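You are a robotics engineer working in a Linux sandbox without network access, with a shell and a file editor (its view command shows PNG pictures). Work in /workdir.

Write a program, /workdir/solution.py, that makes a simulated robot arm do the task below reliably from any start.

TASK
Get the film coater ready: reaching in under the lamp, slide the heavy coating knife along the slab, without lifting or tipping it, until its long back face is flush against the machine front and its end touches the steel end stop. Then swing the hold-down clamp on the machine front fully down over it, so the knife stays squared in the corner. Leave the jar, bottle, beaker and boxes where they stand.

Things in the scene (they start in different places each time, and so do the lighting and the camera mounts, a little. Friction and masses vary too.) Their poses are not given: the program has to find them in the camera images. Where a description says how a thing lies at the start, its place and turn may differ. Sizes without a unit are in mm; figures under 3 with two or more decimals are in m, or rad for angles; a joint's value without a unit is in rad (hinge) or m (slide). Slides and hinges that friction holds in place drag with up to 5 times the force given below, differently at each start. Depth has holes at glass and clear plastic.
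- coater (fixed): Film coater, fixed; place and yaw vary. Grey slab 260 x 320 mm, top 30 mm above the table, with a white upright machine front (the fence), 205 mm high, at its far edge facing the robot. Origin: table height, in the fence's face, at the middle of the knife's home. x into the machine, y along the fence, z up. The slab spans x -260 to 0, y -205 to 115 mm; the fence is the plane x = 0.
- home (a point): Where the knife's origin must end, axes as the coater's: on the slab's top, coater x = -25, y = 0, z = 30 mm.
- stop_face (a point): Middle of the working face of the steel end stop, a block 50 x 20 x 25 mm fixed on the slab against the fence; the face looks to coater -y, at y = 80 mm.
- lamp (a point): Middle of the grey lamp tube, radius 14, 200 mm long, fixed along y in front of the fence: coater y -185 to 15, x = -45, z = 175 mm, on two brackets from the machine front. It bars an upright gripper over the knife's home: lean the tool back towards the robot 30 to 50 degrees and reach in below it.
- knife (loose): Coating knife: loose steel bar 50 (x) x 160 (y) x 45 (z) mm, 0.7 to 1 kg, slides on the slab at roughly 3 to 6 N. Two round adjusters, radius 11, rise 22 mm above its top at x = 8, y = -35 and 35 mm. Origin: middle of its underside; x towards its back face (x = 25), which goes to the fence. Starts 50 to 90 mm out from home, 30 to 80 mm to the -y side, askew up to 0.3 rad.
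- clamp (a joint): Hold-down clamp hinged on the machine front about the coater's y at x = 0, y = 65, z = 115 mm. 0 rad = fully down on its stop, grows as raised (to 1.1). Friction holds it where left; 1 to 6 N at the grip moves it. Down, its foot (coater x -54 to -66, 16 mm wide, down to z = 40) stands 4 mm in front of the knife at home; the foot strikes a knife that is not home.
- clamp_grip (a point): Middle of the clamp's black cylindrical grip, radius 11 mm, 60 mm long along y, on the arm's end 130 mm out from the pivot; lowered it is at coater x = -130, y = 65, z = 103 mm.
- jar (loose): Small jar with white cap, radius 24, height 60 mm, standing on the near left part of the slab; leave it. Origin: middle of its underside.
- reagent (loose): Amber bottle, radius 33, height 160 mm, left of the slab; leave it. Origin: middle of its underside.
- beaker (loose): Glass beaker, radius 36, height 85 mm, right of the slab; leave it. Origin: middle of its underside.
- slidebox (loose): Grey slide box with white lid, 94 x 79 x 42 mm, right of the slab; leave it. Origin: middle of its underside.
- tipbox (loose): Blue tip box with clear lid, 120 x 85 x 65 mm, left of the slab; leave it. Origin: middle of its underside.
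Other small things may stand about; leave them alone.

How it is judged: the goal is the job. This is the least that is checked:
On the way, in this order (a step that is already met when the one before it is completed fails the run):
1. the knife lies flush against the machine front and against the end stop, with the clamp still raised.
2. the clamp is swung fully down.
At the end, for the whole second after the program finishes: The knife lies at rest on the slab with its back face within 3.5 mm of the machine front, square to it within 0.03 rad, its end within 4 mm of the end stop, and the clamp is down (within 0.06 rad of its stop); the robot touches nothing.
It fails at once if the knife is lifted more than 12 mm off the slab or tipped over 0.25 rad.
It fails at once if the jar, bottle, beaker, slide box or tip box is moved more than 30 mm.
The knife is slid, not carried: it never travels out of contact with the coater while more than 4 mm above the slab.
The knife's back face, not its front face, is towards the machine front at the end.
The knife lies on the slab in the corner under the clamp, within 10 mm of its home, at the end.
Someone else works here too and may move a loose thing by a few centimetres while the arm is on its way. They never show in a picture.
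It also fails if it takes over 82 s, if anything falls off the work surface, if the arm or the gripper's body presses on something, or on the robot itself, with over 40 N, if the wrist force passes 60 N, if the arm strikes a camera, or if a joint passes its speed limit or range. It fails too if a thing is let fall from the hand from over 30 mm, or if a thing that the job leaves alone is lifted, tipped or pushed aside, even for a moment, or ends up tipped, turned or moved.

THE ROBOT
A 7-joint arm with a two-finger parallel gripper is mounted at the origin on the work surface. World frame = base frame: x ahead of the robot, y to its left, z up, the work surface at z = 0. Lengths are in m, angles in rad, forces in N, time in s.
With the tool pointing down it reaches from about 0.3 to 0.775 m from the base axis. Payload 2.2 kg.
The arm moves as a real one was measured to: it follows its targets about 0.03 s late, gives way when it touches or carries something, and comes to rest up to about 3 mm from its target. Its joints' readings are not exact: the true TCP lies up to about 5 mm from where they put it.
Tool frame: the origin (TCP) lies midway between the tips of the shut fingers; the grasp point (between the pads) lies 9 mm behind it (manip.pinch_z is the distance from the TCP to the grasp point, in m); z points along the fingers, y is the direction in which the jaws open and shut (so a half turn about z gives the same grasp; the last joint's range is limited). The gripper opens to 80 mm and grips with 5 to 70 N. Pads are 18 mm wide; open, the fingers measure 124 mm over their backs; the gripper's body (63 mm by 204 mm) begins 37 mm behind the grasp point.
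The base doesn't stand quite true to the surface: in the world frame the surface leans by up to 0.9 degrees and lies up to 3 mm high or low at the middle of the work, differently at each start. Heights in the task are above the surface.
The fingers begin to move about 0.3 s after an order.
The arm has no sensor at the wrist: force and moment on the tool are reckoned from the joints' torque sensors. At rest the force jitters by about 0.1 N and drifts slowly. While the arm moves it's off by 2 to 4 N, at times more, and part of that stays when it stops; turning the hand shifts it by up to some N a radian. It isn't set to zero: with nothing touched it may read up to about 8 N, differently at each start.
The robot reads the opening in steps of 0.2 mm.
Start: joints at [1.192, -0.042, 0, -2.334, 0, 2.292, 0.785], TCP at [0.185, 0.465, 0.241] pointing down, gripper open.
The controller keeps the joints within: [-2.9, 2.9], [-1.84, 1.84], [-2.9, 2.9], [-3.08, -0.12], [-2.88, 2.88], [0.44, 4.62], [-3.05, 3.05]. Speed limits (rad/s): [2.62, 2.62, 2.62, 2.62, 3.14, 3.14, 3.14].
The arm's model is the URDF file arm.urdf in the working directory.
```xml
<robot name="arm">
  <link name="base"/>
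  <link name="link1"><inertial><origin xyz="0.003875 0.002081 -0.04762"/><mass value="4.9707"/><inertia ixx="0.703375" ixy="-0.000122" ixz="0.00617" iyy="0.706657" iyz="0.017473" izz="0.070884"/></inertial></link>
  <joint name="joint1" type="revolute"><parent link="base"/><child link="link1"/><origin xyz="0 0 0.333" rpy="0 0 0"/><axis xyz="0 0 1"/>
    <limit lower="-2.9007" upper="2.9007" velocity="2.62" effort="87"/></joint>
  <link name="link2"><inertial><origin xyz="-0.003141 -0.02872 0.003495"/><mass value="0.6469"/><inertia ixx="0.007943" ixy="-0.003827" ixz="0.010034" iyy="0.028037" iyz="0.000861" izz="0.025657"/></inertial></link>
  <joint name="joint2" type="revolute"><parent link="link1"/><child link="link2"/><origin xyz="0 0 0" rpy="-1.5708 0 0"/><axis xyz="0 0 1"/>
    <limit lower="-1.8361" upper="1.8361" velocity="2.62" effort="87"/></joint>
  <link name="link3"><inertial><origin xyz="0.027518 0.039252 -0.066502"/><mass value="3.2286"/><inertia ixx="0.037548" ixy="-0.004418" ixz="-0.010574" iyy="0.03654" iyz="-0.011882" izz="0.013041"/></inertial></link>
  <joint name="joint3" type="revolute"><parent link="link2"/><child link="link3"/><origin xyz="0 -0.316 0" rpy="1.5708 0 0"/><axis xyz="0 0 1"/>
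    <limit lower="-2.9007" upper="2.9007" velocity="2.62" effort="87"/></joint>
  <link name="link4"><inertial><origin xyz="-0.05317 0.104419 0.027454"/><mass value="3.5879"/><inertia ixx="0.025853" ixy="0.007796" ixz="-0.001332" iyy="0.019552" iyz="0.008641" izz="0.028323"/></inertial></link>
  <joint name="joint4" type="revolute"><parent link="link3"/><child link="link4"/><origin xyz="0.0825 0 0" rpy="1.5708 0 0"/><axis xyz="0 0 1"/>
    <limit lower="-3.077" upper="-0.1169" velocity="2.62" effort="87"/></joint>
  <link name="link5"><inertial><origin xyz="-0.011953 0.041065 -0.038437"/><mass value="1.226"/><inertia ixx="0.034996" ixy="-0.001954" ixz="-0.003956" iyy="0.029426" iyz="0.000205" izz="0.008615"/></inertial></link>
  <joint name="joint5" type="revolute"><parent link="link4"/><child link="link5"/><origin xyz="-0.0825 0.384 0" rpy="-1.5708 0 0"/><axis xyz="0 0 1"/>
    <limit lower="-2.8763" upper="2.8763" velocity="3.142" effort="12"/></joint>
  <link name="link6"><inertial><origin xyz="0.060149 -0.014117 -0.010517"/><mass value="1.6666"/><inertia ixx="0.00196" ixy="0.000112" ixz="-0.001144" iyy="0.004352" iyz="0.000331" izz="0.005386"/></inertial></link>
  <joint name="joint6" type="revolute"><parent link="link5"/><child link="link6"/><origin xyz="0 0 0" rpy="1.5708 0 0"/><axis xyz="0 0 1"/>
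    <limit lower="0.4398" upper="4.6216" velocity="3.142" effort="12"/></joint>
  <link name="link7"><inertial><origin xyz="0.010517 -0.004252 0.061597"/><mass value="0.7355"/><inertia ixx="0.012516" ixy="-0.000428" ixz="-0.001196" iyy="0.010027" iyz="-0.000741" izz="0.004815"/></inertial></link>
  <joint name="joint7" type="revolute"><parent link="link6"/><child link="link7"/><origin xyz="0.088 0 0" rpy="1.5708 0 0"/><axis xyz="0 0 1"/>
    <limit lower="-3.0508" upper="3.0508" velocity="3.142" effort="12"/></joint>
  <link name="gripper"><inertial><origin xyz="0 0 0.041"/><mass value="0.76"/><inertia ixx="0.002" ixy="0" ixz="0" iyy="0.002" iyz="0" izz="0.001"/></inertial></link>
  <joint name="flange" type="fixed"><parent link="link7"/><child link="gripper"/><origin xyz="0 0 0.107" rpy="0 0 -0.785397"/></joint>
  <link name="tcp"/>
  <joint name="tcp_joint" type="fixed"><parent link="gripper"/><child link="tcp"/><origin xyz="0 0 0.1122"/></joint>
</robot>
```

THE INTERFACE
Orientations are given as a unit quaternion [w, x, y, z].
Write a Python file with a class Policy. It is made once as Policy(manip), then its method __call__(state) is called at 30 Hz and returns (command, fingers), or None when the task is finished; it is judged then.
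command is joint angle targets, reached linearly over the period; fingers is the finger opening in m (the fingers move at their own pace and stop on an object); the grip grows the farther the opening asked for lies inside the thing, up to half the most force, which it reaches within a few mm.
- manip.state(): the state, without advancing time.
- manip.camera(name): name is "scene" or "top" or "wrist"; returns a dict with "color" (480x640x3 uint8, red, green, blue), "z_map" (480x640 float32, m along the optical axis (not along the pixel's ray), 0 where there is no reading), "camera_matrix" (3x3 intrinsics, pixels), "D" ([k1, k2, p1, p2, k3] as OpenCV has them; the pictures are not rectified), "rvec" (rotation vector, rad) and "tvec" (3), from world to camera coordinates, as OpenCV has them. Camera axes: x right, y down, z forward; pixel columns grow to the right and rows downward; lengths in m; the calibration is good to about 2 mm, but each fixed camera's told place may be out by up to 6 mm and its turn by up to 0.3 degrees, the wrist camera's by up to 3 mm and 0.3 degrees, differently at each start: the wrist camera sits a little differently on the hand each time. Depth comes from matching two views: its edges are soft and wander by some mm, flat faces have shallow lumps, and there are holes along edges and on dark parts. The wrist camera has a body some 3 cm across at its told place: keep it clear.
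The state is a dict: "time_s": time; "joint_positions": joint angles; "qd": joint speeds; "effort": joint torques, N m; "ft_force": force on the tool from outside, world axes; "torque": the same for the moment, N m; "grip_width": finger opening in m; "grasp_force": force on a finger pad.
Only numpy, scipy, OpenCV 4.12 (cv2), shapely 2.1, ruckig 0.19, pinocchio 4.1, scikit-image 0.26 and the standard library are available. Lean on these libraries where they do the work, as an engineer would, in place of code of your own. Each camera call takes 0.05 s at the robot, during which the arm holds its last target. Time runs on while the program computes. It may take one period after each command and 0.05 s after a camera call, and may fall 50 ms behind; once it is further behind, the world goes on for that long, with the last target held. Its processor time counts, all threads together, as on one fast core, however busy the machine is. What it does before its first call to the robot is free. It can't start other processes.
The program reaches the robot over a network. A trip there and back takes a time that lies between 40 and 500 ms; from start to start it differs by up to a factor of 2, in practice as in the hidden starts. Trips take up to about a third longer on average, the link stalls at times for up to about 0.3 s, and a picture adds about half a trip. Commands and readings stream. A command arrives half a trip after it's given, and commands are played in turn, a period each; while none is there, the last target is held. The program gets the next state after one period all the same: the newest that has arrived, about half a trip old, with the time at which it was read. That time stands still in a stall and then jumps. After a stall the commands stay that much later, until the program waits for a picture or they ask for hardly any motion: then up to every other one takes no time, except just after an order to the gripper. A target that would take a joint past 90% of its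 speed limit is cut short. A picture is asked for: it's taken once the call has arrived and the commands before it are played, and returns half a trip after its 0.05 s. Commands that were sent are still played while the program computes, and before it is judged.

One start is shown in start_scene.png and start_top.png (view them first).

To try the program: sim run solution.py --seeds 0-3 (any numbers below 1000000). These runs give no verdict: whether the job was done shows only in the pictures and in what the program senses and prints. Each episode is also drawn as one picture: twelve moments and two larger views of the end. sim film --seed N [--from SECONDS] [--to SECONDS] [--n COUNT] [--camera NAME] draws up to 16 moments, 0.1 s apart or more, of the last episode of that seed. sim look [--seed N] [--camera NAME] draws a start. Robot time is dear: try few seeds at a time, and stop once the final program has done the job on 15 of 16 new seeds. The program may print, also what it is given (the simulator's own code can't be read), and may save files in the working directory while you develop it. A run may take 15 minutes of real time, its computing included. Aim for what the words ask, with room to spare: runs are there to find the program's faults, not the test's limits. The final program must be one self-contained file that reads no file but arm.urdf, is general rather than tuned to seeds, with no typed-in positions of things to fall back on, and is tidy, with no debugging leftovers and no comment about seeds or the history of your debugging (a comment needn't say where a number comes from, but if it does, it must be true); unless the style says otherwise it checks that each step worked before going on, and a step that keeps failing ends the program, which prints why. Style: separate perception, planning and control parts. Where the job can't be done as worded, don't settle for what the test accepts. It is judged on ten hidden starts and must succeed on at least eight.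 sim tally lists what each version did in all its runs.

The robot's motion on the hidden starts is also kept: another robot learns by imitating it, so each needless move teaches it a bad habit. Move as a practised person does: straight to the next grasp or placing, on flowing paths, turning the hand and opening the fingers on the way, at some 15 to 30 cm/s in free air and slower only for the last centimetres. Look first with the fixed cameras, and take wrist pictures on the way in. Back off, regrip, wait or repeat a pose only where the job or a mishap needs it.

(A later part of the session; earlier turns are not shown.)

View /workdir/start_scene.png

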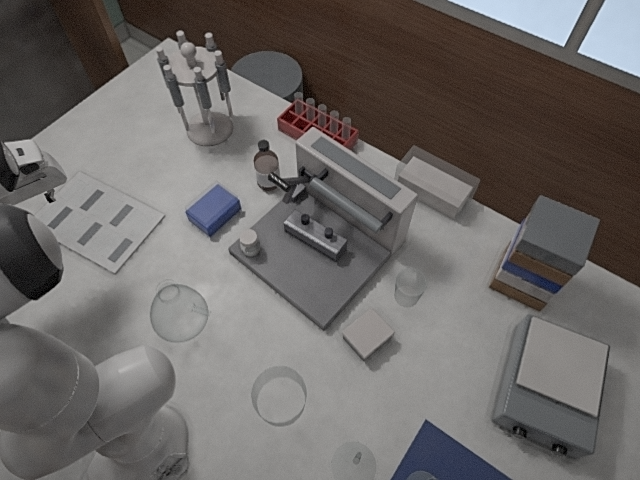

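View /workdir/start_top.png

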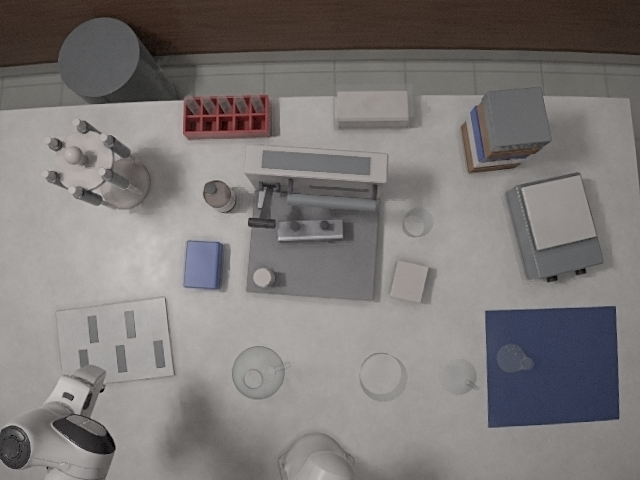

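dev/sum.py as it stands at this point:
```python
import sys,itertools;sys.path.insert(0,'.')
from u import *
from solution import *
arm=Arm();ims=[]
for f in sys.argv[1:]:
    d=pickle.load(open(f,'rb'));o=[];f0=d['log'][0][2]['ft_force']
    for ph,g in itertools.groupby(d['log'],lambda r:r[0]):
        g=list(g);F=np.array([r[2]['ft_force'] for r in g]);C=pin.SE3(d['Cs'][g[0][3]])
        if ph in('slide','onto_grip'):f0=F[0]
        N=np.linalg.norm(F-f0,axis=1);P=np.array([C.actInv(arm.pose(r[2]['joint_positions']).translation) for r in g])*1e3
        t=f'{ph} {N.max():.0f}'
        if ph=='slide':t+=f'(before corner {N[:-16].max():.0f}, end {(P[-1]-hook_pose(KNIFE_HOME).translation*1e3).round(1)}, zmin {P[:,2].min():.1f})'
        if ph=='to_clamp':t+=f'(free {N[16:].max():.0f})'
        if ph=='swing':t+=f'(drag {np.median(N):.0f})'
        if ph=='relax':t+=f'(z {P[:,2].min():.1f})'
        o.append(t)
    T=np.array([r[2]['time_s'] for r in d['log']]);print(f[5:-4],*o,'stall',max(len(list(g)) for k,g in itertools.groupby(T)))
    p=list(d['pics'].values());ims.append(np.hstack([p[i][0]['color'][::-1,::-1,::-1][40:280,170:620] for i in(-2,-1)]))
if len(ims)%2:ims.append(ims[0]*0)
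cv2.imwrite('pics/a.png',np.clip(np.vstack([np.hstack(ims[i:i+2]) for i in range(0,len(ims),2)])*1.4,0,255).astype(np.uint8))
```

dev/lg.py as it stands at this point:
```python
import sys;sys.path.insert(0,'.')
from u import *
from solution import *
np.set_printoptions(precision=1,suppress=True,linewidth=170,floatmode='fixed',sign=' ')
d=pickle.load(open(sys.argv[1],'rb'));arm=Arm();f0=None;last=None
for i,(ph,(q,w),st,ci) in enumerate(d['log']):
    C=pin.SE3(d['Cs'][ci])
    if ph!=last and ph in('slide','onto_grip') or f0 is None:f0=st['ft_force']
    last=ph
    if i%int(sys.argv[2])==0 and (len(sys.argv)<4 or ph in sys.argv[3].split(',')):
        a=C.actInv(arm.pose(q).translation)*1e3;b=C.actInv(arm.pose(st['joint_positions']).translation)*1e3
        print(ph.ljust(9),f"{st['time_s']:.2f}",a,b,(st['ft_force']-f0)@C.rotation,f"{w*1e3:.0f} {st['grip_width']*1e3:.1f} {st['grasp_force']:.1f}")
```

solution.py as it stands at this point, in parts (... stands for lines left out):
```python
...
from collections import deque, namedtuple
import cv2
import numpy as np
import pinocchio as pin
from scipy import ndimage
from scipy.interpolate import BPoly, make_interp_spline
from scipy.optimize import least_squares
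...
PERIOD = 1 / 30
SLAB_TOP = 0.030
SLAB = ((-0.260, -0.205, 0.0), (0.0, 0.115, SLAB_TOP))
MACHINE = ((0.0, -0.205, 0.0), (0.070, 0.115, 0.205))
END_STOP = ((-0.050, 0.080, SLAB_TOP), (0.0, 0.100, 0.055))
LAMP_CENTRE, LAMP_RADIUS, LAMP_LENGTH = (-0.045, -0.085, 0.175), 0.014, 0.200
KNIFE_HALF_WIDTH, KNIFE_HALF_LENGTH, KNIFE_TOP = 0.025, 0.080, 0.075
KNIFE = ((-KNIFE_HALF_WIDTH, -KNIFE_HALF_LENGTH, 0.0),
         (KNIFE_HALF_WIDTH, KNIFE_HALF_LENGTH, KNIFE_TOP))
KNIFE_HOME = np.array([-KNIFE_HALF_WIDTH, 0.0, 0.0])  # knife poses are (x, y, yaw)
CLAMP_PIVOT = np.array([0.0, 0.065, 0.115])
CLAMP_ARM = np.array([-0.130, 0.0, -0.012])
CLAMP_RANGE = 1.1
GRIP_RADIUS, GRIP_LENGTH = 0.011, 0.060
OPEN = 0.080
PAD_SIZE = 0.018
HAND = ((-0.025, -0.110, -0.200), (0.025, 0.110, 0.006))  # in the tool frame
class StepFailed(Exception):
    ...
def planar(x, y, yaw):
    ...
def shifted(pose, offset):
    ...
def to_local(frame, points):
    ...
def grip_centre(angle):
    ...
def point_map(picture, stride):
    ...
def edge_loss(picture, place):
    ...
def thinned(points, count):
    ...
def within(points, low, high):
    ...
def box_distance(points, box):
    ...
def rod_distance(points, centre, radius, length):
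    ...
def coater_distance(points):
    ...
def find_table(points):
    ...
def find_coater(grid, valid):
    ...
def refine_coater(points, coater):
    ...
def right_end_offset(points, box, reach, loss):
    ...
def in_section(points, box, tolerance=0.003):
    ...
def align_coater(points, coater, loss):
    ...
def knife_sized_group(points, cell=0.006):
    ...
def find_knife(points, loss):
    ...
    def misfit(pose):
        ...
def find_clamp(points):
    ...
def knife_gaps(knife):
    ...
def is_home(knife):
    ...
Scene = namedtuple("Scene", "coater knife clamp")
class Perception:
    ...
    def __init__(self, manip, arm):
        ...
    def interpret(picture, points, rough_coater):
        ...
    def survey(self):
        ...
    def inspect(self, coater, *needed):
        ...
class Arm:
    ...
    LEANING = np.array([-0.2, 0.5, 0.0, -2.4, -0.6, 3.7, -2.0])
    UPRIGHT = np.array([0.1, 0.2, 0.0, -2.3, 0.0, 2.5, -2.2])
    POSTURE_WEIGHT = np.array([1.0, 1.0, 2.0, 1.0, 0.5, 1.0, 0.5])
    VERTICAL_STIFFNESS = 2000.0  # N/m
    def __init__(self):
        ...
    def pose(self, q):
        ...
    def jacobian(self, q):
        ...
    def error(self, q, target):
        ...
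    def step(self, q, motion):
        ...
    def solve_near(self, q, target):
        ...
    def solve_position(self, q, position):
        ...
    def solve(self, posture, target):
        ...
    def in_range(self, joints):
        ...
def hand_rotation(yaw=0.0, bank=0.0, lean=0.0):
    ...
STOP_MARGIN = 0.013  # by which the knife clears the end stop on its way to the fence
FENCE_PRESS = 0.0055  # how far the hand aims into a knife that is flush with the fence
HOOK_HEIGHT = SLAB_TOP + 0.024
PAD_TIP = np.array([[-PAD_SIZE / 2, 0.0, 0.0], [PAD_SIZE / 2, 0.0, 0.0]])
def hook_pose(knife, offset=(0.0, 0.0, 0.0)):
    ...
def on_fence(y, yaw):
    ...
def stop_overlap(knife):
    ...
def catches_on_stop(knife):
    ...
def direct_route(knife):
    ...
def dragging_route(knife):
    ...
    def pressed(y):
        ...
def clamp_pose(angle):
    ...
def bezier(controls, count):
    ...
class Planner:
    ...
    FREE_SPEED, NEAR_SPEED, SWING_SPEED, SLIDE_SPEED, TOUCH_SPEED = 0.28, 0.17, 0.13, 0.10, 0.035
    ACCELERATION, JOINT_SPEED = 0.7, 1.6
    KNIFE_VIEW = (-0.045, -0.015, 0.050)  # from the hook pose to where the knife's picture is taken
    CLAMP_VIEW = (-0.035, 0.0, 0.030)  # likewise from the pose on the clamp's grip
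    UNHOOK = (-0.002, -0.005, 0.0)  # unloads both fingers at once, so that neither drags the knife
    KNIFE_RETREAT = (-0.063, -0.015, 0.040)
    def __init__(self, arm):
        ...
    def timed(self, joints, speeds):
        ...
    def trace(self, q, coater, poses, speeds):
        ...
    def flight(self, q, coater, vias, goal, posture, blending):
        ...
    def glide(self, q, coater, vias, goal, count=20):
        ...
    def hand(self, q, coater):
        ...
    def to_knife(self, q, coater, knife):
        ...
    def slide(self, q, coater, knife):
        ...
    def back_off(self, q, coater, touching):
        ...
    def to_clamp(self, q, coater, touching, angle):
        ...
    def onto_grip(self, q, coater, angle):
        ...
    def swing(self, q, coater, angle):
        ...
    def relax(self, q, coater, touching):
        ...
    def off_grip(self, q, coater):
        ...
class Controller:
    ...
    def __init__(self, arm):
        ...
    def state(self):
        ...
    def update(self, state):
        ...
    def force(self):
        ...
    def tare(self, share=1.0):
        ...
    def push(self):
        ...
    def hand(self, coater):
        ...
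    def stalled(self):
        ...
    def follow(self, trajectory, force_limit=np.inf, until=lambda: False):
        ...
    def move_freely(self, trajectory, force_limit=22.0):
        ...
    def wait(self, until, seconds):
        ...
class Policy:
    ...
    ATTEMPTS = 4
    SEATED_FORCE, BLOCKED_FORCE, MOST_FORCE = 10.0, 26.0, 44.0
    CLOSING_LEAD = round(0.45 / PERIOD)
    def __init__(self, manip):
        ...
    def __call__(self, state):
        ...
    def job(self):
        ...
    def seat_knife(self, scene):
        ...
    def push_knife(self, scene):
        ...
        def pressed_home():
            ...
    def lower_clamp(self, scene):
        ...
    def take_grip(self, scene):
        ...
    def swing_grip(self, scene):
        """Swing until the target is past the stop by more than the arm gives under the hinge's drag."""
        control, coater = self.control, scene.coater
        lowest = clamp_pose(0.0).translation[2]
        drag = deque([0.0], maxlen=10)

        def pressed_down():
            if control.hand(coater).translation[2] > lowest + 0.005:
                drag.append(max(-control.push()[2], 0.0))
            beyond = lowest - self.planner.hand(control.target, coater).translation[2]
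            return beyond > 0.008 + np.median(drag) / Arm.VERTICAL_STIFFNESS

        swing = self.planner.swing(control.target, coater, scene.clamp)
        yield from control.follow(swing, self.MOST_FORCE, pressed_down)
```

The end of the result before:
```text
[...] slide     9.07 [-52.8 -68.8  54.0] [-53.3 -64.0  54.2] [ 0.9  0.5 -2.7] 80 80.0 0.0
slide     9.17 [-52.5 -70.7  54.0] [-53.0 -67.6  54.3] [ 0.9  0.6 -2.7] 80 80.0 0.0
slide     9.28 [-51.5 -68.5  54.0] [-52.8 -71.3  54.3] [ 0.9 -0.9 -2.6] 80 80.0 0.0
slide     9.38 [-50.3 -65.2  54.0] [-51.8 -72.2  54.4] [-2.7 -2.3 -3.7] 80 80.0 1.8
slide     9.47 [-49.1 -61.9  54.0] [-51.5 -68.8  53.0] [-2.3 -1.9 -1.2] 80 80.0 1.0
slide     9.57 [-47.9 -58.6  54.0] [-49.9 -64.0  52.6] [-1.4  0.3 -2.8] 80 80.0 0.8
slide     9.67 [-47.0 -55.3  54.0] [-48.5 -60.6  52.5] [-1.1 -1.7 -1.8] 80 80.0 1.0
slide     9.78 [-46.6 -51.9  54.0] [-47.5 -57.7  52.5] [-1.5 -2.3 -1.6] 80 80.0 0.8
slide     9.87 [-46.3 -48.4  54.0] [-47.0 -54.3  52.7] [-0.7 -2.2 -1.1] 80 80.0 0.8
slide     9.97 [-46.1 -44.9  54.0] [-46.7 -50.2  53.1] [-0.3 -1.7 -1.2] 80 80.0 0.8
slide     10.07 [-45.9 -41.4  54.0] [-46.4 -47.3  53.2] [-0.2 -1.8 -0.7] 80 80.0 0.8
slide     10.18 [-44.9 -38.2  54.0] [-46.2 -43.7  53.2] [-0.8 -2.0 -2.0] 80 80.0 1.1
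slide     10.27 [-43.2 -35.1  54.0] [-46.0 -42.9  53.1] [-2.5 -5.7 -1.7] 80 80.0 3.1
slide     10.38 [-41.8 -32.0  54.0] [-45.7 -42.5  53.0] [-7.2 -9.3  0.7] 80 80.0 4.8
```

```bash
cd /workdir; cat -n solution.py | sed -n 1,60p; cat -n solution.py | sed -n '255,700p'; awk 'length>120{print FILENAME": "FNR}' solution.py
```

```text
     1	"""Slide the coating knife into the coater's corner and swing the clamp down over it.
     2	
     3	The open hand hooks the knife's near right corner, one finger on the front face and one on
     4	the end, so that a single slide takes it to the fence and on to the end stop. The hand leans
     5	back with its camera underneath to pass below the lamp. It then stands up, takes the clamp's
     6	grip by its two ends and follows the hinge's arc down.
     7	
     8	Lengths are in m and angles in rad. Places are in the coater's frame unless named otherwise.
     9	"""
    10	from collections import deque, namedtuple
    11	
    12	import cv2
    13	import numpy as np
    14	import pinocchio as pin
    15	from scipy import ndimage
    16	from scipy.interpolate import BPoly, make_interp_spline
    17	from scipy.optimize import least_squares
    18	
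    19	cv2.setNumThreads(1)
    20	
    21	PERIOD = 1 / 30
    22	
    23	SLAB_TOP = 0.030
    24	SLAB = ((-0.260, -0.205, 0.0), (0.0, 0.115, SLAB_TOP))
    25	MACHINE = ((0.0, -0.205, 0.0), (0.070, 0.115, 0.205))
    26	END_STOP = ((-0.050, 0.080, SLAB_TOP), (0.0, 0.100, 0.055))
    27	LAMP_CENTRE, LAMP_RADIUS, LAMP_LENGTH = (-0.045, -0.085, 0.175), 0.014, 0.200
    28	KNIFE_HALF_WIDTH, KNIFE_HALF_LENGTH, KNIFE_TOP = 0.025, 0.080, 0.075
    29	KNIFE = ((-KNIFE_HALF_WIDTH, -KNIFE_HALF_LENGTH, 0.0),
    30	         (KNIFE_HALF_WIDTH, KNIFE_HALF_LENGTH, KNIFE_TOP))
    31	KNIFE_HOME = np.array([-KNIFE_HALF_WIDTH, 0.0, 0.0])  # knife poses are (x, y, yaw)
    32	CLAMP_PIVOT = np.array([0.0, 0.065, 0.115])
    33	CLAMP_ARM = np.array([-0.130, 0.0, -0.012])
    34	CLAMP_RANGE = 1.1
    35	GRIP_RADIUS, GRIP_LENGTH = 0.011, 0.060
    36	
    37	OPEN = 0.080
    38	PAD_SIZE = 0.018
    39	HAND = ((-0.025, -0.110, -0.200), (0.025, 0.110, 0.006))  # in the tool frame
    40	
    41	
    42	class StepFailed(Exception):
    43	    """A step of the job can't be completed; the message says why."""
    44	
    45	
    46	def planar(x, y, yaw):
    47	    return pin.SE3(pin.rpy.rpyToMatrix(0.0, 0.0, yaw), np.array([x, y, 0.0]))
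    48	
    49	
    50	def shifted(pose, offset):
    51	    return pin.SE3(pose.rotation, pose.translation + offset)
    52	
    53	
    54	def to_local(frame, points):
    55	    return (points - frame.translation) @ frame.rotation
    56	
    57	
    58	def grip_centre(angle):
    59	    return CLAMP_PIVOT + pin.rpy.rpyToMatrix(0.0, angle, 0.0) @ CLAMP_ARM
    60	
   255	    def interpret(picture, points, rough_coater):
   256	        loss = edge_loss(picture, rough_coater.act(np.array([KNIFE_HOME[0], -KNIFE_HALF_LENGTH, SLAB_TOP])))
   257	        coater = align_coater(points, refine_coater(points, rough_coater), loss)
   258	        local = to_local(coater, points)
   259	        return Scene(coater, find_knife(local, loss), find_clamp(local))
   260	
   261	    def survey(self):
   262	        """Find everything with a fixed camera."""
   263	        for camera in ("top", "scene") * 3:
   264	            picture = self.manip.camera(camera)
   265	            grid, valid = point_map(picture, stride=2)
   266	            coater = find_coater(grid, valid)
   267	            if coater is not None:
   268	                scene = self.interpret(picture, grid[valid], coater)
   269	                if scene.knife is not None and scene.clamp is not None:
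   270	                    return scene
   271	        raise StepFailed("the fixed cameras don't show the coater with its knife and clamp")
   272	
   273	    def inspect(self, coater, *needed):
   274	        """Measure from close by with the wrist camera; `needed` names what must be in view."""
   275	        for _ in range(3):
   276	            picture = self.manip.camera("wrist")
   277	            grid, valid = point_map(picture, stride=3)
   278	            hand = self.arm.pose(self.manip.state()["joint_positions"])
   279	            points = grid[valid]
   280	            scene = self.interpret(picture, points[~within(to_local(hand, points), *HAND)], coater)
   281	            if all(getattr(scene, name) is not None for name in needed):
   282	                return scene
   283	        raise StepFailed(f"the wrist camera doesn't show the {' and '.join(needed)}")
   284	
   285	
   286	# ------------------------------------------------------------------------------- planning
   287	
   288	class Arm:
   289	    """Kinematics of the arm."""
   290	
   291	    LEANING = np.array([-0.2, 0.5, 0.0, -2.4, -0.6, 3.7, -2.0])
   292	    UPRIGHT = np.array([0.1, 0.2, 0.0, -2.3, 0.0, 2.5, -2.2])
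   293	    POSTURE_WEIGHT = np.array([1.0, 1.0, 2.0, 1.0, 0.5, 1.0, 0.5])
   294	    VERTICAL_STIFFNESS = 2000.0  # N/m
   295	
   296	    def __init__(self):
   297	        self.model = pin.buildModelFromUrdf("arm.urdf")
   298	        self.data = self.model.createData()
   299	        self.tcp = self.model.getFrameId("tcp")
   300	        self.low = self.model.lowerPositionLimit + 0.02
   301	        self.high = self.model.upperPositionLimit - 0.02
   302	
   303	    def pose(self, q):
   304	        pin.forwardKinematics(self.model, self.data, q)
   305	        return pin.updateFramePlacement(self.model, self.data, self.tcp).copy()
   306	
   307	    def jacobian(self, q):
   308	        return pin.computeFrameJacobian(self.model, self.data, q, self.tcp, pin.LOCAL_WORLD_ALIGNED)
   309	
   310	    def error(self, q, target):
   311	        pose = self.pose(q)
   312	        return np.append(target.translation - pose.translation, pin.log3(target.rotation @ pose.rotation.T))
   313	
   314	    def step(self, q, motion):
   315	        """Smallest joint change for a small motion of the TCP: a shift, or a shift and a turn."""
   316	        jacobian = self.jacobian(q)[:len(motion)]
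   317	        return jacobian.T @ np.linalg.solve(jacobian @ jacobian.T + 1e-5 * np.eye(len(motion)), motion)
   318	
   319	    def solve_near(self, q, target):
   320	        for _ in range(3):
   321	            q = q + self.step(q, self.error(q, target))
   322	        return q
   323	
   324	    def solve_position(self, q, position):
   325	        """Joint angles near q that bring the TCP to a world position, as far as their range allows."""
   326	        for _ in range(4):
   327	            q = np.clip(q + self.step(q, position - self.pose(q).translation), self.low + 0.06, self.high - 0.06)
   328	        return q
   329	
   330	    def solve(self, posture, target):
   331	        """Joint angles for a world pose, as near to the posture as the spare joint allows."""
   332	        q = posture
   333	        for gain in [0.3] * 40 + [0.0] * 5:
   334	            pull = gain * self.POSTURE_WEIGHT * (posture - q)
   335	            change = pull + self.step(q, self.error(q, target) - self.jacobian(q) @ pull)
   336	            q = q + change / max(1.0, abs(change).max() / 0.15)
   337	        if np.linalg.norm(self.error(q, target)) > 1e-3:
   338	            raise StepFailed("the arm can't reach the pose it needs")
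   339	        return q
   340	
   341	    def in_range(self, joints):
   342	        return within(joints, self.low, self.high).all()
   343	
   344	
   345	def hand_rotation(yaw=0.0, bank=0.0, lean=0.0):
   346	    """Jaws along y and camera on the robot's side; leant back, left side raised, then turned."""
   347	    return (pin.rpy.rpyToMatrix(bank, 0.0, yaw) @ pin.rpy.rpyToMatrix(0.0, -lean, 0.0)
   348	            @ np.diag([-1.0, 1.0, -1.0]))
   349	
   350	
   351	STOP_MARGIN = 0.013  # by which the knife clears the end stop on its way to the fence
   352	FENCE_PRESS = 0.0055  # how far the hand aims into a knife that is flush with the fence
   353	HOOK_HEIGHT = SLAB_TOP + 0.024
   354	PAD_TIP = np.array([[-PAD_SIZE / 2, 0.0, 0.0], [PAD_SIZE / 2, 0.0, 0.0]])
   355	
   356	
   357	def hook_pose(knife, offset=(0.0, 0.0, 0.0)):
   358	    """Hand pose with the left finger on the knife's front face and the right one on its end.
   359	
   360	    The lean grows towards the lamp. The bank keeps the hand's left end away from the raised
   361	    clamp's foot; it isn't needed while the knife's own yaw does that. On a knife turned far
   362	    the hook is shallower, to keep the hand's right end off the fence. The offset is in the
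   363	    knife's axes.
   364	    """
   365	    frame = planar(*knife)
   366	    corner = frame.act(np.array(KNIFE[0]))
   367	    lean = np.interp(corner[0], (-0.135, -0.065), np.radians((25, 39)))
   368	    bank = np.interp(knife[2], (0.0, 0.3), np.radians((11, 3)))
   369	    yaw = np.interp(knife[2], (0.25, 0.40), np.radians((15, 5)))
   370	    rotation = hand_rotation(yaw, bank, lean)
   371	    left = (PAD_TIP + (0.0, OPEN / 2, 0.0)) @ rotation.T
   372	    right = (PAD_TIP - (0.0, OPEN / 2, 0.0)) @ rotation.T
   373	    tcp = np.array([-KNIFE_HALF_WIDTH - left[:, 0].max(), -KNIFE_HALF_LENGTH - right[:, 1].max(), HOOK_HEIGHT])
   374	    return frame * pin.SE3(rotation, tcp + offset)
   375	
   376	
   377	def on_fence(y, yaw):
   378	    """The pose of a knife that touches the fence with its leading corner."""
   379	    return np.array([-KNIFE_HALF_WIDTH * np.cos(yaw) - KNIFE_HALF_LENGTH * abs(np.sin(yaw)), y, yaw])
   380	
   381	
   382	def stop_overlap(knife):
   383	    """How far the knife's far left corner lies beyond the end stop's near corner, in x and y."""
   384	    return (planar(*knife).act(np.array(KNIFE[1])) - END_STOP[0])[:2]
   385	
   386	
   387	def catches_on_stop(knife):
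   388	    past_front, past_face = stop_overlap(knife)
   389	    return past_face > (0.005 if past_front > 0.005 else -0.003)
   390	
   391	
   392	def direct_route(knife):
   393	    """Knife poses that lead straight to the fence, to the right of the end stop."""
   394	    lane = max(knife[1], -STOP_MARGIN) if stop_overlap(knife)[0] > 0.005 else -STOP_MARGIN
   395	    return np.linspace(knife, on_fence(lane, 0.4 * knife[2]), 16)[1:]
   396	
   397	
   398	def dragging_route(knife):
   399	    """Knife poses that press it on the end stop's front, so that the pad can drag it past."""
   400	    stop_x, stop_y, _ = END_STOP[0]
   401	
   402	    def pressed(y):
   403	        leaning_on_stop = np.arcsin(-stop_x / (stop_y + KNIFE_HALF_LENGTH - np.clip(y, 0.0, 0.05)))
   404	        return on_fence(y, leaning_on_stop - 0.13)
   405	
   406	    caught, free = pressed(knife[1] - 0.004), pressed(-2 * STOP_MARGIN)
   407	    return np.vstack([np.linspace(knife, caught, 8)[1:], np.linspace(caught, free, 8)[1:]])
   408	
   409	
   410	def clamp_pose(angle):
   411	    """Upright hand pose with the pads on the two ends of the clamp's grip."""
   412	    return pin.SE3(hand_rotation(), grip_centre(angle) - (0.0, 0.0, PAD_SIZE / 2))
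   413	
   414	
   415	def bezier(controls, count):
   416	    return BPoly(np.array(controls)[:, None], [0, 1])(np.linspace(0, 1, count))
   417	
   418	
   419	class Planner:
   420	    """Makes joint trajectories, one row per control period, for each part of the job."""
   421	
   422	    FREE_SPEED, NEAR_SPEED, SWING_SPEED, SLIDE_SPEED, TOUCH_SPEED = 0.28, 0.17, 0.13, 0.10, 0.035
   423	    ACCELERATION, JOINT_SPEED = 0.7, 1.6
   424	    KNIFE_VIEW = (-0.045, -0.015, 0.050)  # from the hook pose to where the knife's picture is taken
   425	    CLAMP_VIEW = (-0.035, 0.0, 0.030)  # likewise from the pose on the clamp's grip
   426	    UNHOOK = (-0.002, -0.005, 0.0)  # unloads both fingers at once, so that neither drags the knife
   427	    KNIFE_RETREAT = (-0.063, -0.015, 0.040)
   428	
   429	    def __init__(self, arm):
   430	        self.arm = arm
   431	
   432	    def timed(self, joints, speeds):
   433	        """Sample a joint path so that it starts and ends at rest and keeps to the TCP speeds."""
   434	        joints = np.array(joints)
   435	        if not self.arm.in_range(joints):
   436	            raise StepFailed("the path would take a joint out of its range")
   437	        tcp = np.array([self.arm.pose(q).translation for q in joints])
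   438	        turns = abs(np.diff(joints, axis=0)).max(axis=1)
   439	        lengths = np.maximum(np.linalg.norm(np.diff(tcp, axis=0), axis=1), 0.05 * turns) + 1e-9
   440	        speed = np.array(np.broadcast_to(speeds, len(joints)))
   441	        speed[1:] = np.minimum(speed[1:], self.JOINT_SPEED * lengths / (turns + 1e-9))
   442	        speed[[0, -1]] = 0.0
   443	        for i, length in enumerate(lengths):
   444	            speed[i + 1] = min(speed[i + 1], np.sqrt(speed[i] ** 2 + 2 * self.ACCELERATION * length))
   445	        for i, length in reversed(list(enumerate(lengths))):
   446	            speed[i] = min(speed[i], np.sqrt(speed[i + 1] ** 2 + 2 * self.ACCELERATION * length))
   447	        times = np.append(0.0, np.cumsum(2 * lengths / (speed[:-1] + speed[1:])))
   448	        ticks = np.arange(0.0, times[-1] + 3 * PERIOD, PERIOD)
   449	        samples = make_interp_spline(times, joints, k=1)(np.minimum(ticks, times[-1]))
   450	        return ndimage.uniform_filter1d(samples, 5, axis=0, mode="nearest")
   451	
   452	    def trace(self, q, coater, poses, speeds):
   453	        """Follow hand poses exactly."""
   454	        joints = [q]
   455	        for pose in poses:
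   456	            joints.append(self.arm.solve_near(joints[-1], coater * pose))
   457	        return self.timed(joints, np.append(0.0, np.broadcast_to(speeds, len(poses))))
   458	
   459	    def flight(self, q, coater, vias, goal, posture, blending):
   460	        """A joint path that takes the TCP along a curve while the joints blend towards the goal's.
   461	
   462	        Blending joints, not orientations, carries the wrist calmly through its straight pose.
   463	        `blending` holds the Bezier controls of the share of the blend done along the way.
   464	        """
   465	        count = 50
   466	        end = self.arm.solve(posture, coater * goal)
   467	        curve = bezier([self.hand(q, coater).translation, *vias, goal.translation], count)
   468	        return [self.arm.solve_position(q + share * (end - q), coater.act(point))
   469	                for share, point in zip(bezier(blending, count), curve)]
   470	
   471	    def glide(self, q, coater, vias, goal, count=20):
   472	        """Hand poses on a short curve from where the hand is to the goal."""
   473	        start = self.hand(q, coater)
   474	        curve = bezier([start.translation, *vias, goal.translation], count)
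   475	        return [pin.SE3(pin.SE3.Interpolate(start, goal, share).rotation, point)
   476	                for share, point in zip(bezier((0.0, 0.2, 1.0, 1.0), count), curve)][1:]
   477	
   478	    def hand(self, q, coater):
   479	        return coater.actInv(self.arm.pose(q))
   480	
   481	    def to_knife(self, q, coater, knife):
   482	        """Pass above the jar and in front of the clamp to where the wrist camera sees the knife."""
   483	        goal = hook_pose(knife, self.KNIFE_VIEW)
   484	        x, y, _ = goal.translation
   485	        vias = [(-0.22, 0.65 * self.hand(q, coater).translation[1], 0.26), (min(x, -0.17), y + 0.01, 0.23)]
   486	        return self.timed(self.flight(q, coater, vias, goal, Arm.LEANING, (0.0, 0.3, 0.75, 1.0)), self.FREE_SPEED)
   487	
   488	    def slide(self, q, coater, knife):
   489	        """Hook the knife, slide it to the fence short of the end stop, then along into the corner.
   490	
   491	        The path ends beyond the corner: the arm gives way there and so presses the knife home.
   492	        """
   493	        hooked = hook_pose(knife)
   494	        vias = [hook_pose(knife, offset).translation
   495	                for offset in ((-0.042, -0.017, 0.025), (-0.032, -0.017, 0.0), (-0.014, -0.012, 0.0))]
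   496	        reach = self.glide(q, coater, vias, hooked)
   497	        to_go = [np.linalg.norm(pose.translation - hooked.translation) for pose in reach]
   498	
   499	        if catches_on_stop(knife):
   500	            across, speed = dragging_route(knife), self.TOUCH_SPEED
   501	        else:
   502	            across, speed = direct_route(knife), self.SLIDE_SPEED
   503	        _, lane, askew = across[-1]
   504	        square = [on_fence(y, yaw) for y, yaw in np.linspace((lane, askew), (0.5 * lane, 0.0), 6)[1:]]
   505	        press = [KNIFE_HOME + (np.interp(y, (0.003, 0.011), (0.001, FENCE_PRESS)), y, 0.0)
   506	                 for y in np.linspace(0.003, 0.023, 11)]
   507	
   508	        speeds = np.concatenate([
   509	            np.interp(to_go, (0.008, 0.050), (self.TOUCH_SPEED, self.NEAR_SPEED)),
   510	            np.interp(np.linspace(0, 1, len(across)), (0.0, 0.15, 0.7, 1.0), (0.05, speed, speed, self.TOUCH_SPEED)),
   511	            np.full(len(square) + len(press), self.TOUCH_SPEED)])
   512	        return self.trace(q, coater, reach + [hook_pose(pose) for pose in (*across, *square, *press)], speeds)
   513	
   514	    def back_off(self, q, coater, touching):
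   515	        """Let go of the knife and draw back to where the wrist camera sees it."""
   516	        free = shifted(touching, self.UNHOOK)
   517	        vias = [free.translation, free.translation + (-0.020, -0.018, 0.0)]
   518	        return self.trace(q, coater, self.glide(q, coater, vias, shifted(free, self.KNIFE_RETREAT)), self.NEAR_SPEED)
   519	
   520	    def to_clamp(self, q, coater, touching, angle):
   521	        """Let go of the knife, draw out from under the lamp and stand up before the clamp's grip."""
   522	        free = self.arm.solve_near(q, coater * shifted(touching, self.UNHOOK))
   523	        unhook = list(np.linspace(q, free, 7, endpoint=False))
   524	        here = self.hand(free, coater).translation
   525	        goal = shifted(clamp_pose(angle), self.CLAMP_VIEW)
   526	        height = goal.translation[2]
   527	        vias = [here + (-0.020, -0.018, 0.0), here + (-0.10, -0.02, 0.02),
   528	                (-0.20, here[1] - 0.005, 0.75 * height), (-0.195, CLAMP_PIVOT[1], height + 0.01)]
   529	        flight = self.flight(free, coater, vias, goal, Arm.UPRIGHT, (0.0, 0.0, 0.0, 0.4, 0.9, 1.0))
   530	        speeds = [0.08] * (len(unhook) + 2) + [self.FREE_SPEED] * (len(flight) - 2)
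   531	        return self.timed(unhook + flight, speeds)
   532	
   533	    def onto_grip(self, q, coater, angle):
   534	        poses = self.glide(q, coater, [], clamp_pose(angle))
   535	        return self.trace(q, coater, poses, np.linspace(self.NEAR_SPEED, 0.07, len(poses)))
   536	
   537	    def swing(self, q, coater, angle):
   538	        """Follow the grip's arc to beyond the clamp's stop."""
   539	        angles = np.linspace(angle, -0.20, 30)[1:]
   540	        return self.trace(q, coater, [clamp_pose(a) for a in angles],
   541	                          np.interp(angles, (0.02, 0.22), (self.TOUCH_SPEED, self.SWING_SPEED)))
   542	
   543	    def relax(self, q, coater, touching):
   544	        """Stop pressing: bring the target back to where the hand is."""
   545	        return self.trace(q, coater, self.glide(q, coater, [], touching, count=8), self.SLIDE_SPEED)
   546	
   547	    def off_grip(self, q, coater):
   548	        above = shifted(self.hand(q, coater), (0.0, 0.0, 0.10))
   549	        return self.trace(q, coater, self.glide(q, coater, [], above), self.FREE_SPEED)
   550	
   551	
   552	# -------------------------------------------------------------------------------- control
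   553	
   554	class Controller:
   555	    """Plays trajectories and watches for contact. Its generators yield one command per period."""
   556	
   557	    def __init__(self, arm):
   558	        self.arm = arm
   559	        self.target = None
   560	        self.opening = OPEN
   561	        self.states = deque(maxlen=4)
   562	        self.unloaded = np.zeros(3)
   563	
   564	    @property
   565	    def state(self):
   566	        return self.states[-1]
   567	
   568	    def update(self, state):
   569	        if self.target is None:
   570	            self.target = np.array(state["joint_positions"])
   571	        if not self.states or state["time_s"] > self.state["time_s"]:
   572	            self.states.append(state)
   573	
   574	    def force(self):
   575	        return np.median([state["ft_force"] for state in self.states][-3:], axis=0)
   576	
   577	    def tare(self, share=1.0):
   578	        self.unloaded += share * (self.force() - self.unloaded)
   579	
   580	    def push(self):
   581	        """The force that the hand exerts, in world axes."""
   582	        return self.unloaded - self.force()
   583	
   584	    def hand(self, coater):
   585	        return coater.actInv(self.arm.pose(self.state["joint_positions"]))
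   586	
   587	    def stalled(self):
   588	        old, new = self.states[0], self.states[-1]
   589	        before, now = (self.arm.pose(state["joint_positions"]).translation for state in (old, new))
   590	        return np.linalg.norm(now - before) < 0.010 * (new["time_s"] - old["time_s"])
   591	
   592	    def follow(self, trajectory, force_limit=np.inf, until=lambda: False):
   593	        """Play a trajectory to its end or until a condition holds; returns False if it is blocked."""
   594	        for q in trajectory:
   595	            if until():
   596	                break
   597	            if np.linalg.norm(self.push()) > force_limit:
   598	                return False
   599	            self.target = q
   600	            yield self.target, self.opening
   601	        return True
   602	
   603	    def move_freely(self, trajectory, force_limit=22.0):
   604	        """Play a trajectory that should touch nothing, following the force reading's drift."""
   605	        for q in trajectory:
   606	            if not (yield from self.follow([q], force_limit)):
   607	                raise StepFailed("the hand ran into something")
   608	            self.tare(share=0.05)
   609	
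   610	    def wait(self, until, seconds):
   611	        """Hold still until a condition holds; returns whether it did."""
   612	        yield from self.follow([self.target] * round(seconds / PERIOD), until=until)
   613	        return until()
   614	
   615	
   616	class Policy:
   617	    """The job's steps, each checked before the next."""
   618	
   619	    ATTEMPTS = 4
   620	    SEATED_FORCE, BLOCKED_FORCE, MOST_FORCE = 10.0, 26.0, 44.0
   621	    CLOSING_LEAD = round(0.45 / PERIOD)
   622	
   623	    def __init__(self, manip):
   624	        arm = Arm()
   625	        self.perception = Perception(manip, arm)
   626	        self.planner = Planner(arm)
   627	        self.control = Controller(arm)
   628	        self.commands = self.job()
   629	
   630	    def __call__(self, state):
   631	        self.control.update(state)
   632	        try:
   633	            return next(self.commands, None)
   634	        except StepFailed as reason:
   635	            print(f"Stopped: {reason}.")
   636	            return None
   637	
   638	    def job(self):
   639	        scene = self.perception.survey()
   640	        self.control.tare()
   641	        scene = yield from self.seat_knife(scene)
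   642	        scene = yield from self.lower_clamp(scene)
   643	        to_fence, to_stop = knife_gaps(scene.knife)
   644	        outcome = (f"knife {to_fence * 1e3:.1f} mm from the fence and {to_stop * 1e3:.1f} mm from the end stop, "
   645	                   f"clamp at {scene.clamp:.3f} rad")
   646	        if not is_home(scene.knife):
   647	            raise StepFailed(f"the knife is no longer home: {outcome}")
   648	        print(f"Done: {outcome}.")
   649	
   650	    def seat_knife(self, scene):
   651	        """Slide the knife home. Returns the scene as seen from in front of the clamp's grip."""
   652	        control, planner = self.control, self.planner
   653	        clamp = scene.clamp
   654	        at_knife = False
   655	        for _ in range(self.ATTEMPTS):
   656	            if not at_knife:
   657	                yield from control.move_freely(planner.to_knife(control.target, scene.coater, scene.knife))
   658	            scene = self.perception.inspect(scene.coater, "knife")
   659	            coater = scene.coater
   660	            at_knife = not (yield from self.push_knife(scene))
   661	            if at_knife:
   662	                print("The slide didn't end in the corner.")
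   663	                yield from control.follow(planner.back_off(control.target, coater, control.hand(coater)))
   664	                continue
   665	            way_out = planner.to_clamp(control.target, coater, control.hand(coater), clamp)
   666	            yield from control.move_freely(way_out, self.MOST_FORCE)
   667	            scene = self.perception.inspect(coater, "knife", "clamp")
   668	            if is_home(scene.knife):
   669	                return scene
   670	            print("The knife isn't home.")
   671	        raise StepFailed("the knife can't be brought into the corner")
   672	
   673	    def push_knife(self, scene):
   674	        """One slide. Returns whether the hand came to a stop where the corner is."""
   675	        control, coater = self.control, scene.coater
   676	        home = hook_pose(KNIFE_HOME).translation
   677	
   678	        def pressed_home():
   679	            beyond = self.planner.hand(control.target, coater).translation - home
   680	            along_fence = control.push() @ coater.rotation[:, 1]
   681	            return beyond[0] > 0.95 * FENCE_PRESS and along_fence > self.SEATED_FORCE and control.stalled()
   682	
   683	        control.tare()
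   684	        slide = self.planner.slide(control.target, coater, scene.knife)
   685	        yield from control.follow(slide, self.BLOCKED_FORCE, pressed_home)
   686	        return np.linalg.norm(control.hand(coater).translation - home) < 0.008
   687	
   688	    def lower_clamp(self, scene):
   689	        """Swing the clamp down. Returns the scene as seen from above its grip."""
   690	        control, planner = self.control, self.planner
   691	        for _ in range(self.ATTEMPTS):
   692	            coater = scene.coater
   693	            if (yield from self.take_grip(scene)):
   694	                yield from self.swing_grip(scene)
   695	            else:
   696	                print("The fingers missed the clamp's grip.")
   697	            control.opening = OPEN
   698	            yield from control.follow(planner.relax(control.target, coater, control.hand(coater)))
   699	            if not (yield from control.wait(lambda: control.state["grip_width"] > GRIP_LENGTH + 0.003, 2.0)):
   700	                raise StepFailed("the fingers don't open")
```

```bash
cd /workdir; python3 - <<'E'
s=open('solution.py').read()
a='''        yield from control.follow(swing, self.MOST_FORCE, pressed_down)
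'''
assert s.count(a)==1
s=s.replace(a,a+"        yield from control.wait(control.stalled, 0.5)\n")
s=s.replace("def stalled","def at_rest").replace("control.stalled","control.at_rest")
open('solution.py','w').write(s)
E
sim run solution.py --seeds 100-107
```

```text
seed 100: ran (13.04 s)
  peaks (forces smoothed over 0.04 s; joint_speed as a share of its limit): {'wrist_N': 25.2, 'joint_speed': 0.56}
  printed:
    Done: knife 0.0 mm from the fence and 0.7 mm from the end stop, clamp at -0.000 rad.
seed 101: ran (13.67 s)
  peaks (forces smoothed over 0.04 s; joint_speed as a share of its limit): {'wrist_N': 22.37, 'joint_speed': 0.57}
  printed:
    Done: knife -0.0 mm from the fence and 0.8 mm from the end stop, clamp at -0.000 rad.
seed 102: ran (13.6 s)
  peaks (forces smoothed over 0.04 s; joint_speed as a share of its limit): {'wrist_N': 26.48, 'joint_speed': 0.59}
  printed:
    Done: knife -0.1 mm from the fence and -0.6 mm from the end stop, clamp at -0.000 rad.
seed 103: ran (13.86 s)
  peaks (forces smoothed over 0.04 s; joint_speed as a share of its limit): {'wrist_N': 29.35, 'joint_speed': 0.66}
  printed:
    Done: knife 0.1 mm from the fence and -0.6 mm from the end stop, clamp at -0.005 rad.
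seed 104: ran (13.64 s)
  peaks (forces smoothed over 0.04 s; joint_speed as a share of its limit): {'wrist_N': 29.59, 'joint_speed': 0.56}
  printed:
    Done: knife -0.3 mm from the fence and 0.5 mm from the end stop, clamp at -0.005 rad.
seed 105: ran (25.16 s)
  peaks (forces smoothed over 0.04 s; joint_speed as a share of its limit): {'wrist_N': 26.73, 'joint_speed': 0.58}
  printed:
    The knife isn't home.
    The knife isn't home.
    Done: knife 2.4 mm from the fence and 0.3 mm from the end stop, clamp at -0.005 rad.
seed 106: ran (14.24 s)
  peaks (forces smoothed over 0.04 s; joint_speed as a share of its limit): {'wrist_N': 20.15, 'joint_speed': 0.58}
  printed:
    Done: knife -0.0 mm from the fence and -0.7 mm from the end stop, clamp at -0.000 rad.
seed 107: ran (14.41 s)
  peaks (forces smoothed over 0.04 s; joint_speed as a share of its limit): {'wrist_N': 19.71, 'joint_speed': 0.66}
  printed:
    Done: knife -0.1 mm from the fence and 1.6 mm from the end stop, clamp at -0.005 rad.
seed 100 drawn, picture: /workdir/pics/film_29_100.png
seed 101 drawn, picture: /workdir/pics/film_29_101.png
seed 102 drawn, picture: /workdir/pics/film_29_102.png
seed 103 drawn, picture: /workdir/pics/film_29_103.png
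seed 104 drawn, picture: /workdir/pics/film_29_104.png
seed 105 drawn, picture: /workdir/pics/film_29_105.png
seed 106 drawn, picture: /workdir/pics/film_29_106.png
seed 107 drawn, picture: /workdir/pics/film_29_107.png
8 run
```

```bash
cd /workdir; cat solution.py dev/tail.py > dev/logged.py; sim run dev/logged.py --seeds 105; f=$(ls -t data/r*.pkl | head -1); python3 dev/sum.py $f; python3 dev/lg.py $f 1 slide,to_clamp | awk '/to_clamp/&&!n{n=NR} {a[NR]=$0} END{for(i=n-22;i<n+22;i++)print a[i]}'
```

View /workdir/pics/film_29_105.png

```text
seed 105: ran (19.51 s, 0.1 s of it while the program computed)
  peaks (forces smoothed over 0.04 s; joint_speed as a share of its limit): {'wrist_N': 27.58, 'joint_speed': 0.58}
  printed:
    0.09 [0.7159 0.0557 0.002 ] -0.001 [-0.0985 -0.0752  0.0413] 0.775
    3.42 [0.7065 0.0525 0.0022] 0.01 [-0.099  -0.0711  0.0241] None
    8.4 [ 0.7044  0.0552 -0.0007] 0.012 [-0.0271 -0.0008  0.0326] 0.79
    The knife isn't home.
    10.29 [0.7081 0.0528 0.0004] 0.005 [-0.0271 -0.0031  0.029 ] None
    14.45 [ 0.7045  0.055  -0.0008] 0.012 [-0.0259 -0.0004  0.0141] 0.79
    18.19 [ 0.7046  0.0556 -0.0007] 0.011 [-0.0257 -0.0008  0.014 ] -0.0
    Done: knife 1.8 mm from the fence and 0.8 mm from the end stop, clamp at -0.000 rad.
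    log 34138
seed 105 drawn, picture: /workdir/pics/film_30_105.png
1 run
r34138 to_knife 13 slide 17(before corner 3, end [ 0.6 -1.8 -1. ], zmin 53.0) to_clamp 22(free 8) to_knife 9 slide 15(before corner 3, end [ 0.7 -3.7  0.2], zmin 54.2) to_clamp 27(free 9) onto_grip 7 swing 18(drag 8) relax 19(z 91.5) off_grip 4 stall 8
slide     5.72 [-47.2 -54.0  54.0] [-50.6 -58.0  53.9] [-2.0  0.8 -2.1] 80 80.0 0.9
slide     5.76 [-47.1 -52.9  54.0] [-49.5 -56.9  53.9] [-1.6  0.3 -1.8] 80 80.0 0.9
slide     5.79 [-47.0 -51.7  54.0] [-48.8 -56.2  53.8] [-1.6  0.3 -1.2] 80 80.0 1.0
slide     5.83 [-46.9 -50.5  54.0] [-48.3 -55.3  53.8] [-1.9 -0.5 -0.8] 80 80.0 1.1
slide     5.86 [-46.8 -49.4  54.0] [-47.9 -54.5  53.7] [-1.8 -0.9 -0.2] 80 80.0 1.2
slide     5.89 [-46.7 -48.2  54.0] [-47.7 -53.5  53.6] [-2.1 -1.0  0.1] 80 80.0 1.2
slide     5.92 [-46.6 -47.1  54.0] [-47.5 -52.4  53.6] [-2.9 -1.0  0.1] 80 80.0 1.2
slide     5.96 [-46.5 -45.9  54.0] [-47.3 -51.4  53.5] [-2.9 -1.0 -0.0] 80 80.0 1.2
slide     5.99 [-46.4 -44.7  54.0] [-47.2 -50.2  53.4] [-3.2 -1.4 -0.8] 80 80.0 1.2
slide     6.03 [-46.3 -43.6  54.0] [-47.0 -49.0  53.4] [-3.1 -1.2 -1.1] 80 80.0 1.1
slide     6.06 [-46.1 -42.4  54.0] [-46.9 -47.8  53.3] [-3.0 -0.7 -0.9] 80 80.0 1.0
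slide     6.09 [-45.9 -41.3  54.0] [-46.8 -46.5  53.3] [-2.7 -0.3 -1.1] 80 80.0 1.0
slide     6.12 [-45.7 -40.2  54.0] [-46.8 -45.5  53.3] [-5.8 -5.2  0.7] 80 80.0 4.2
slide     6.16 [-45.3 -39.1  54.0] [-46.6 -45.7  53.2] [-3.6 -2.5 -0.6] 80 80.0 1.8
slide     6.19 [-44.8 -38.0  54.0] [-46.6 -45.4  53.2] [-5.0 -4.6  0.5] 80 80.0 3.4
slide     6.22 [-44.3 -37.0  54.0] [-46.6 -45.4  53.2] [-5.6 -5.5  0.2] 80 80.0 3.5
slide     6.26 [-43.7 -36.0  54.0] [-46.5 -45.2  53.1] [-6.7 -6.9  1.0] 80 80.0 4.2
slide     6.29 [-43.1 -35.0  54.0] [-46.5 -45.2  53.1] [-7.6 -8.0  1.1] 80 80.0 4.7
slide     6.33 [-42.6 -34.0  54.0] [-46.4 -45.1  53.1] [-8.8 -9.0  1.6] 80 80.0 5.3
slide     6.36 [-42.1 -32.9  54.0] [-46.4 -44.9  53.0] [-10.1 -10.3   2.4] 80 80.2 5.8
slide     6.39 [-41.7 -31.9  54.0] [-46.3 -44.8  53.0] [-11.0 -11.2   2.6] 80 80.2 6.4
slide     6.42 [-41.5 -30.7  54.0] [-46.3 -44.6  53.0] [-12.1 -12.2   2.9] 80 80.2 7.0
to_clamp  6.46 [-41.7 -31.3  54.0] [-46.2 -44.5  52.9] [-13.1 -13.7   3.9] 80 80.2 7.5
to_clamp  6.49 [-41.9 -32.0  53.9] [-46.2 -44.3  52.9] [-14.4 -14.9   3.9] 80 80.2 8.2
to_clamp  6.53 [-42.3 -33.1  53.9] [-46.1 -44.3  52.9] [-15.1 -15.3   4.1] 80 80.2 8.4
to_clamp  6.56 [-42.9 -34.8  53.8] [-46.1 -44.3  52.8] [-15.0 -14.7   4.2] 80 80.2 8.3
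to_clamp  6.59 [-43.6 -36.7  53.7] [-46.1 -44.4  52.8] [-14.5 -13.5   3.5] 80 80.2 7.7
to_clamp  6.62 [-44.3 -38.9  53.5] [-46.1 -44.5  52.8] [-13.0 -11.7   3.5] 80 80.2 6.8
to_clamp  6.66 [-45.2 -41.4  53.4] [-46.1 -44.7  52.8] [-10.9  -9.5   3.1] 80 80.2 5.7
to_clamp  6.69 [-46.1 -43.9  53.2] [-46.1 -44.9  52.8] [-8.6 -6.9  2.2] 80 80.2 4.6
to_clamp  6.72 [-47.2 -46.3  53.1] [-46.2 -45.1  52.8] [-6.0 -4.5  0.9] 80 80.0 3.4
to_clamp  6.76 [-48.6 -48.5  53.1] [-46.3 -45.4  52.9] [-2.8 -1.5 -0.8] 80 80.0 2.0
to_clamp  6.79 [-50.5 -50.5  53.2] [-46.5 -45.7  52.9] [-0.0  0.7 -1.8] 80 80.0 0.7
to_clamp  6.83 [-52.9 -52.3  53.5] [-46.7 -46.3  52.9] [ 0.7  1.8 -1.9] 80 80.0 0.0
to_clamp  6.86 [-56.1 -53.9  54.0] [-47.3 -47.5  52.8] [ 0.3  2.0 -1.5] 80 80.0 0.0
to_clamp  6.89 [-60.1 -55.4  54.9] [-48.3 -49.3  52.4] [ 1.1  2.2 -1.3] 80 80.0 0.0
to_clamp  6.92 [-64.8 -56.8  56.2] [-50.0 -51.7  51.9] [ 1.3  1.9 -2.3] 80 80.0 0.0
to_clamp  6.96 [-70.2 -58.0  58.0] [-52.6 -54.2  51.5] [ 1.4  1.4 -3.4] 80 80.0 0.0
to_clamp  6.99 [-76.3 -59.0  60.3] [-56.2 -56.5  51.5] [ 1.1  0.5 -3.3] 80 80.0 0.0
to_clamp  7.03 [-83.0 -59.6  63.4] [-60.7 -58.5  52.1] [ 1.8  0.8 -3.3] 80 80.0 0.0
to_clamp  7.06 [-90.1 -59.9  67.0] [-66.1 -59.9  53.5] [ 0.2  0.8 -2.5] 80 80.0 0.0
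to_clamp  7.09 [-97.6 -59.7  71.3] [-72.2 -60.9  55.7] [ 0.4 -0.0 -2.0] 80 80.0 0.0
to_clamp  7.12 [-105.1  -59.1   76.0] [-78.9 -61.5  58.6] [-0.2 -0.8 -1.4] 80 80.0 0.0
to_clamp  7.16 [-112.6  -58.0   81.3] [-86.2 -61.8  62.2] [ 0.1 -0.9 -1.7] 80 80.0 0.0
```

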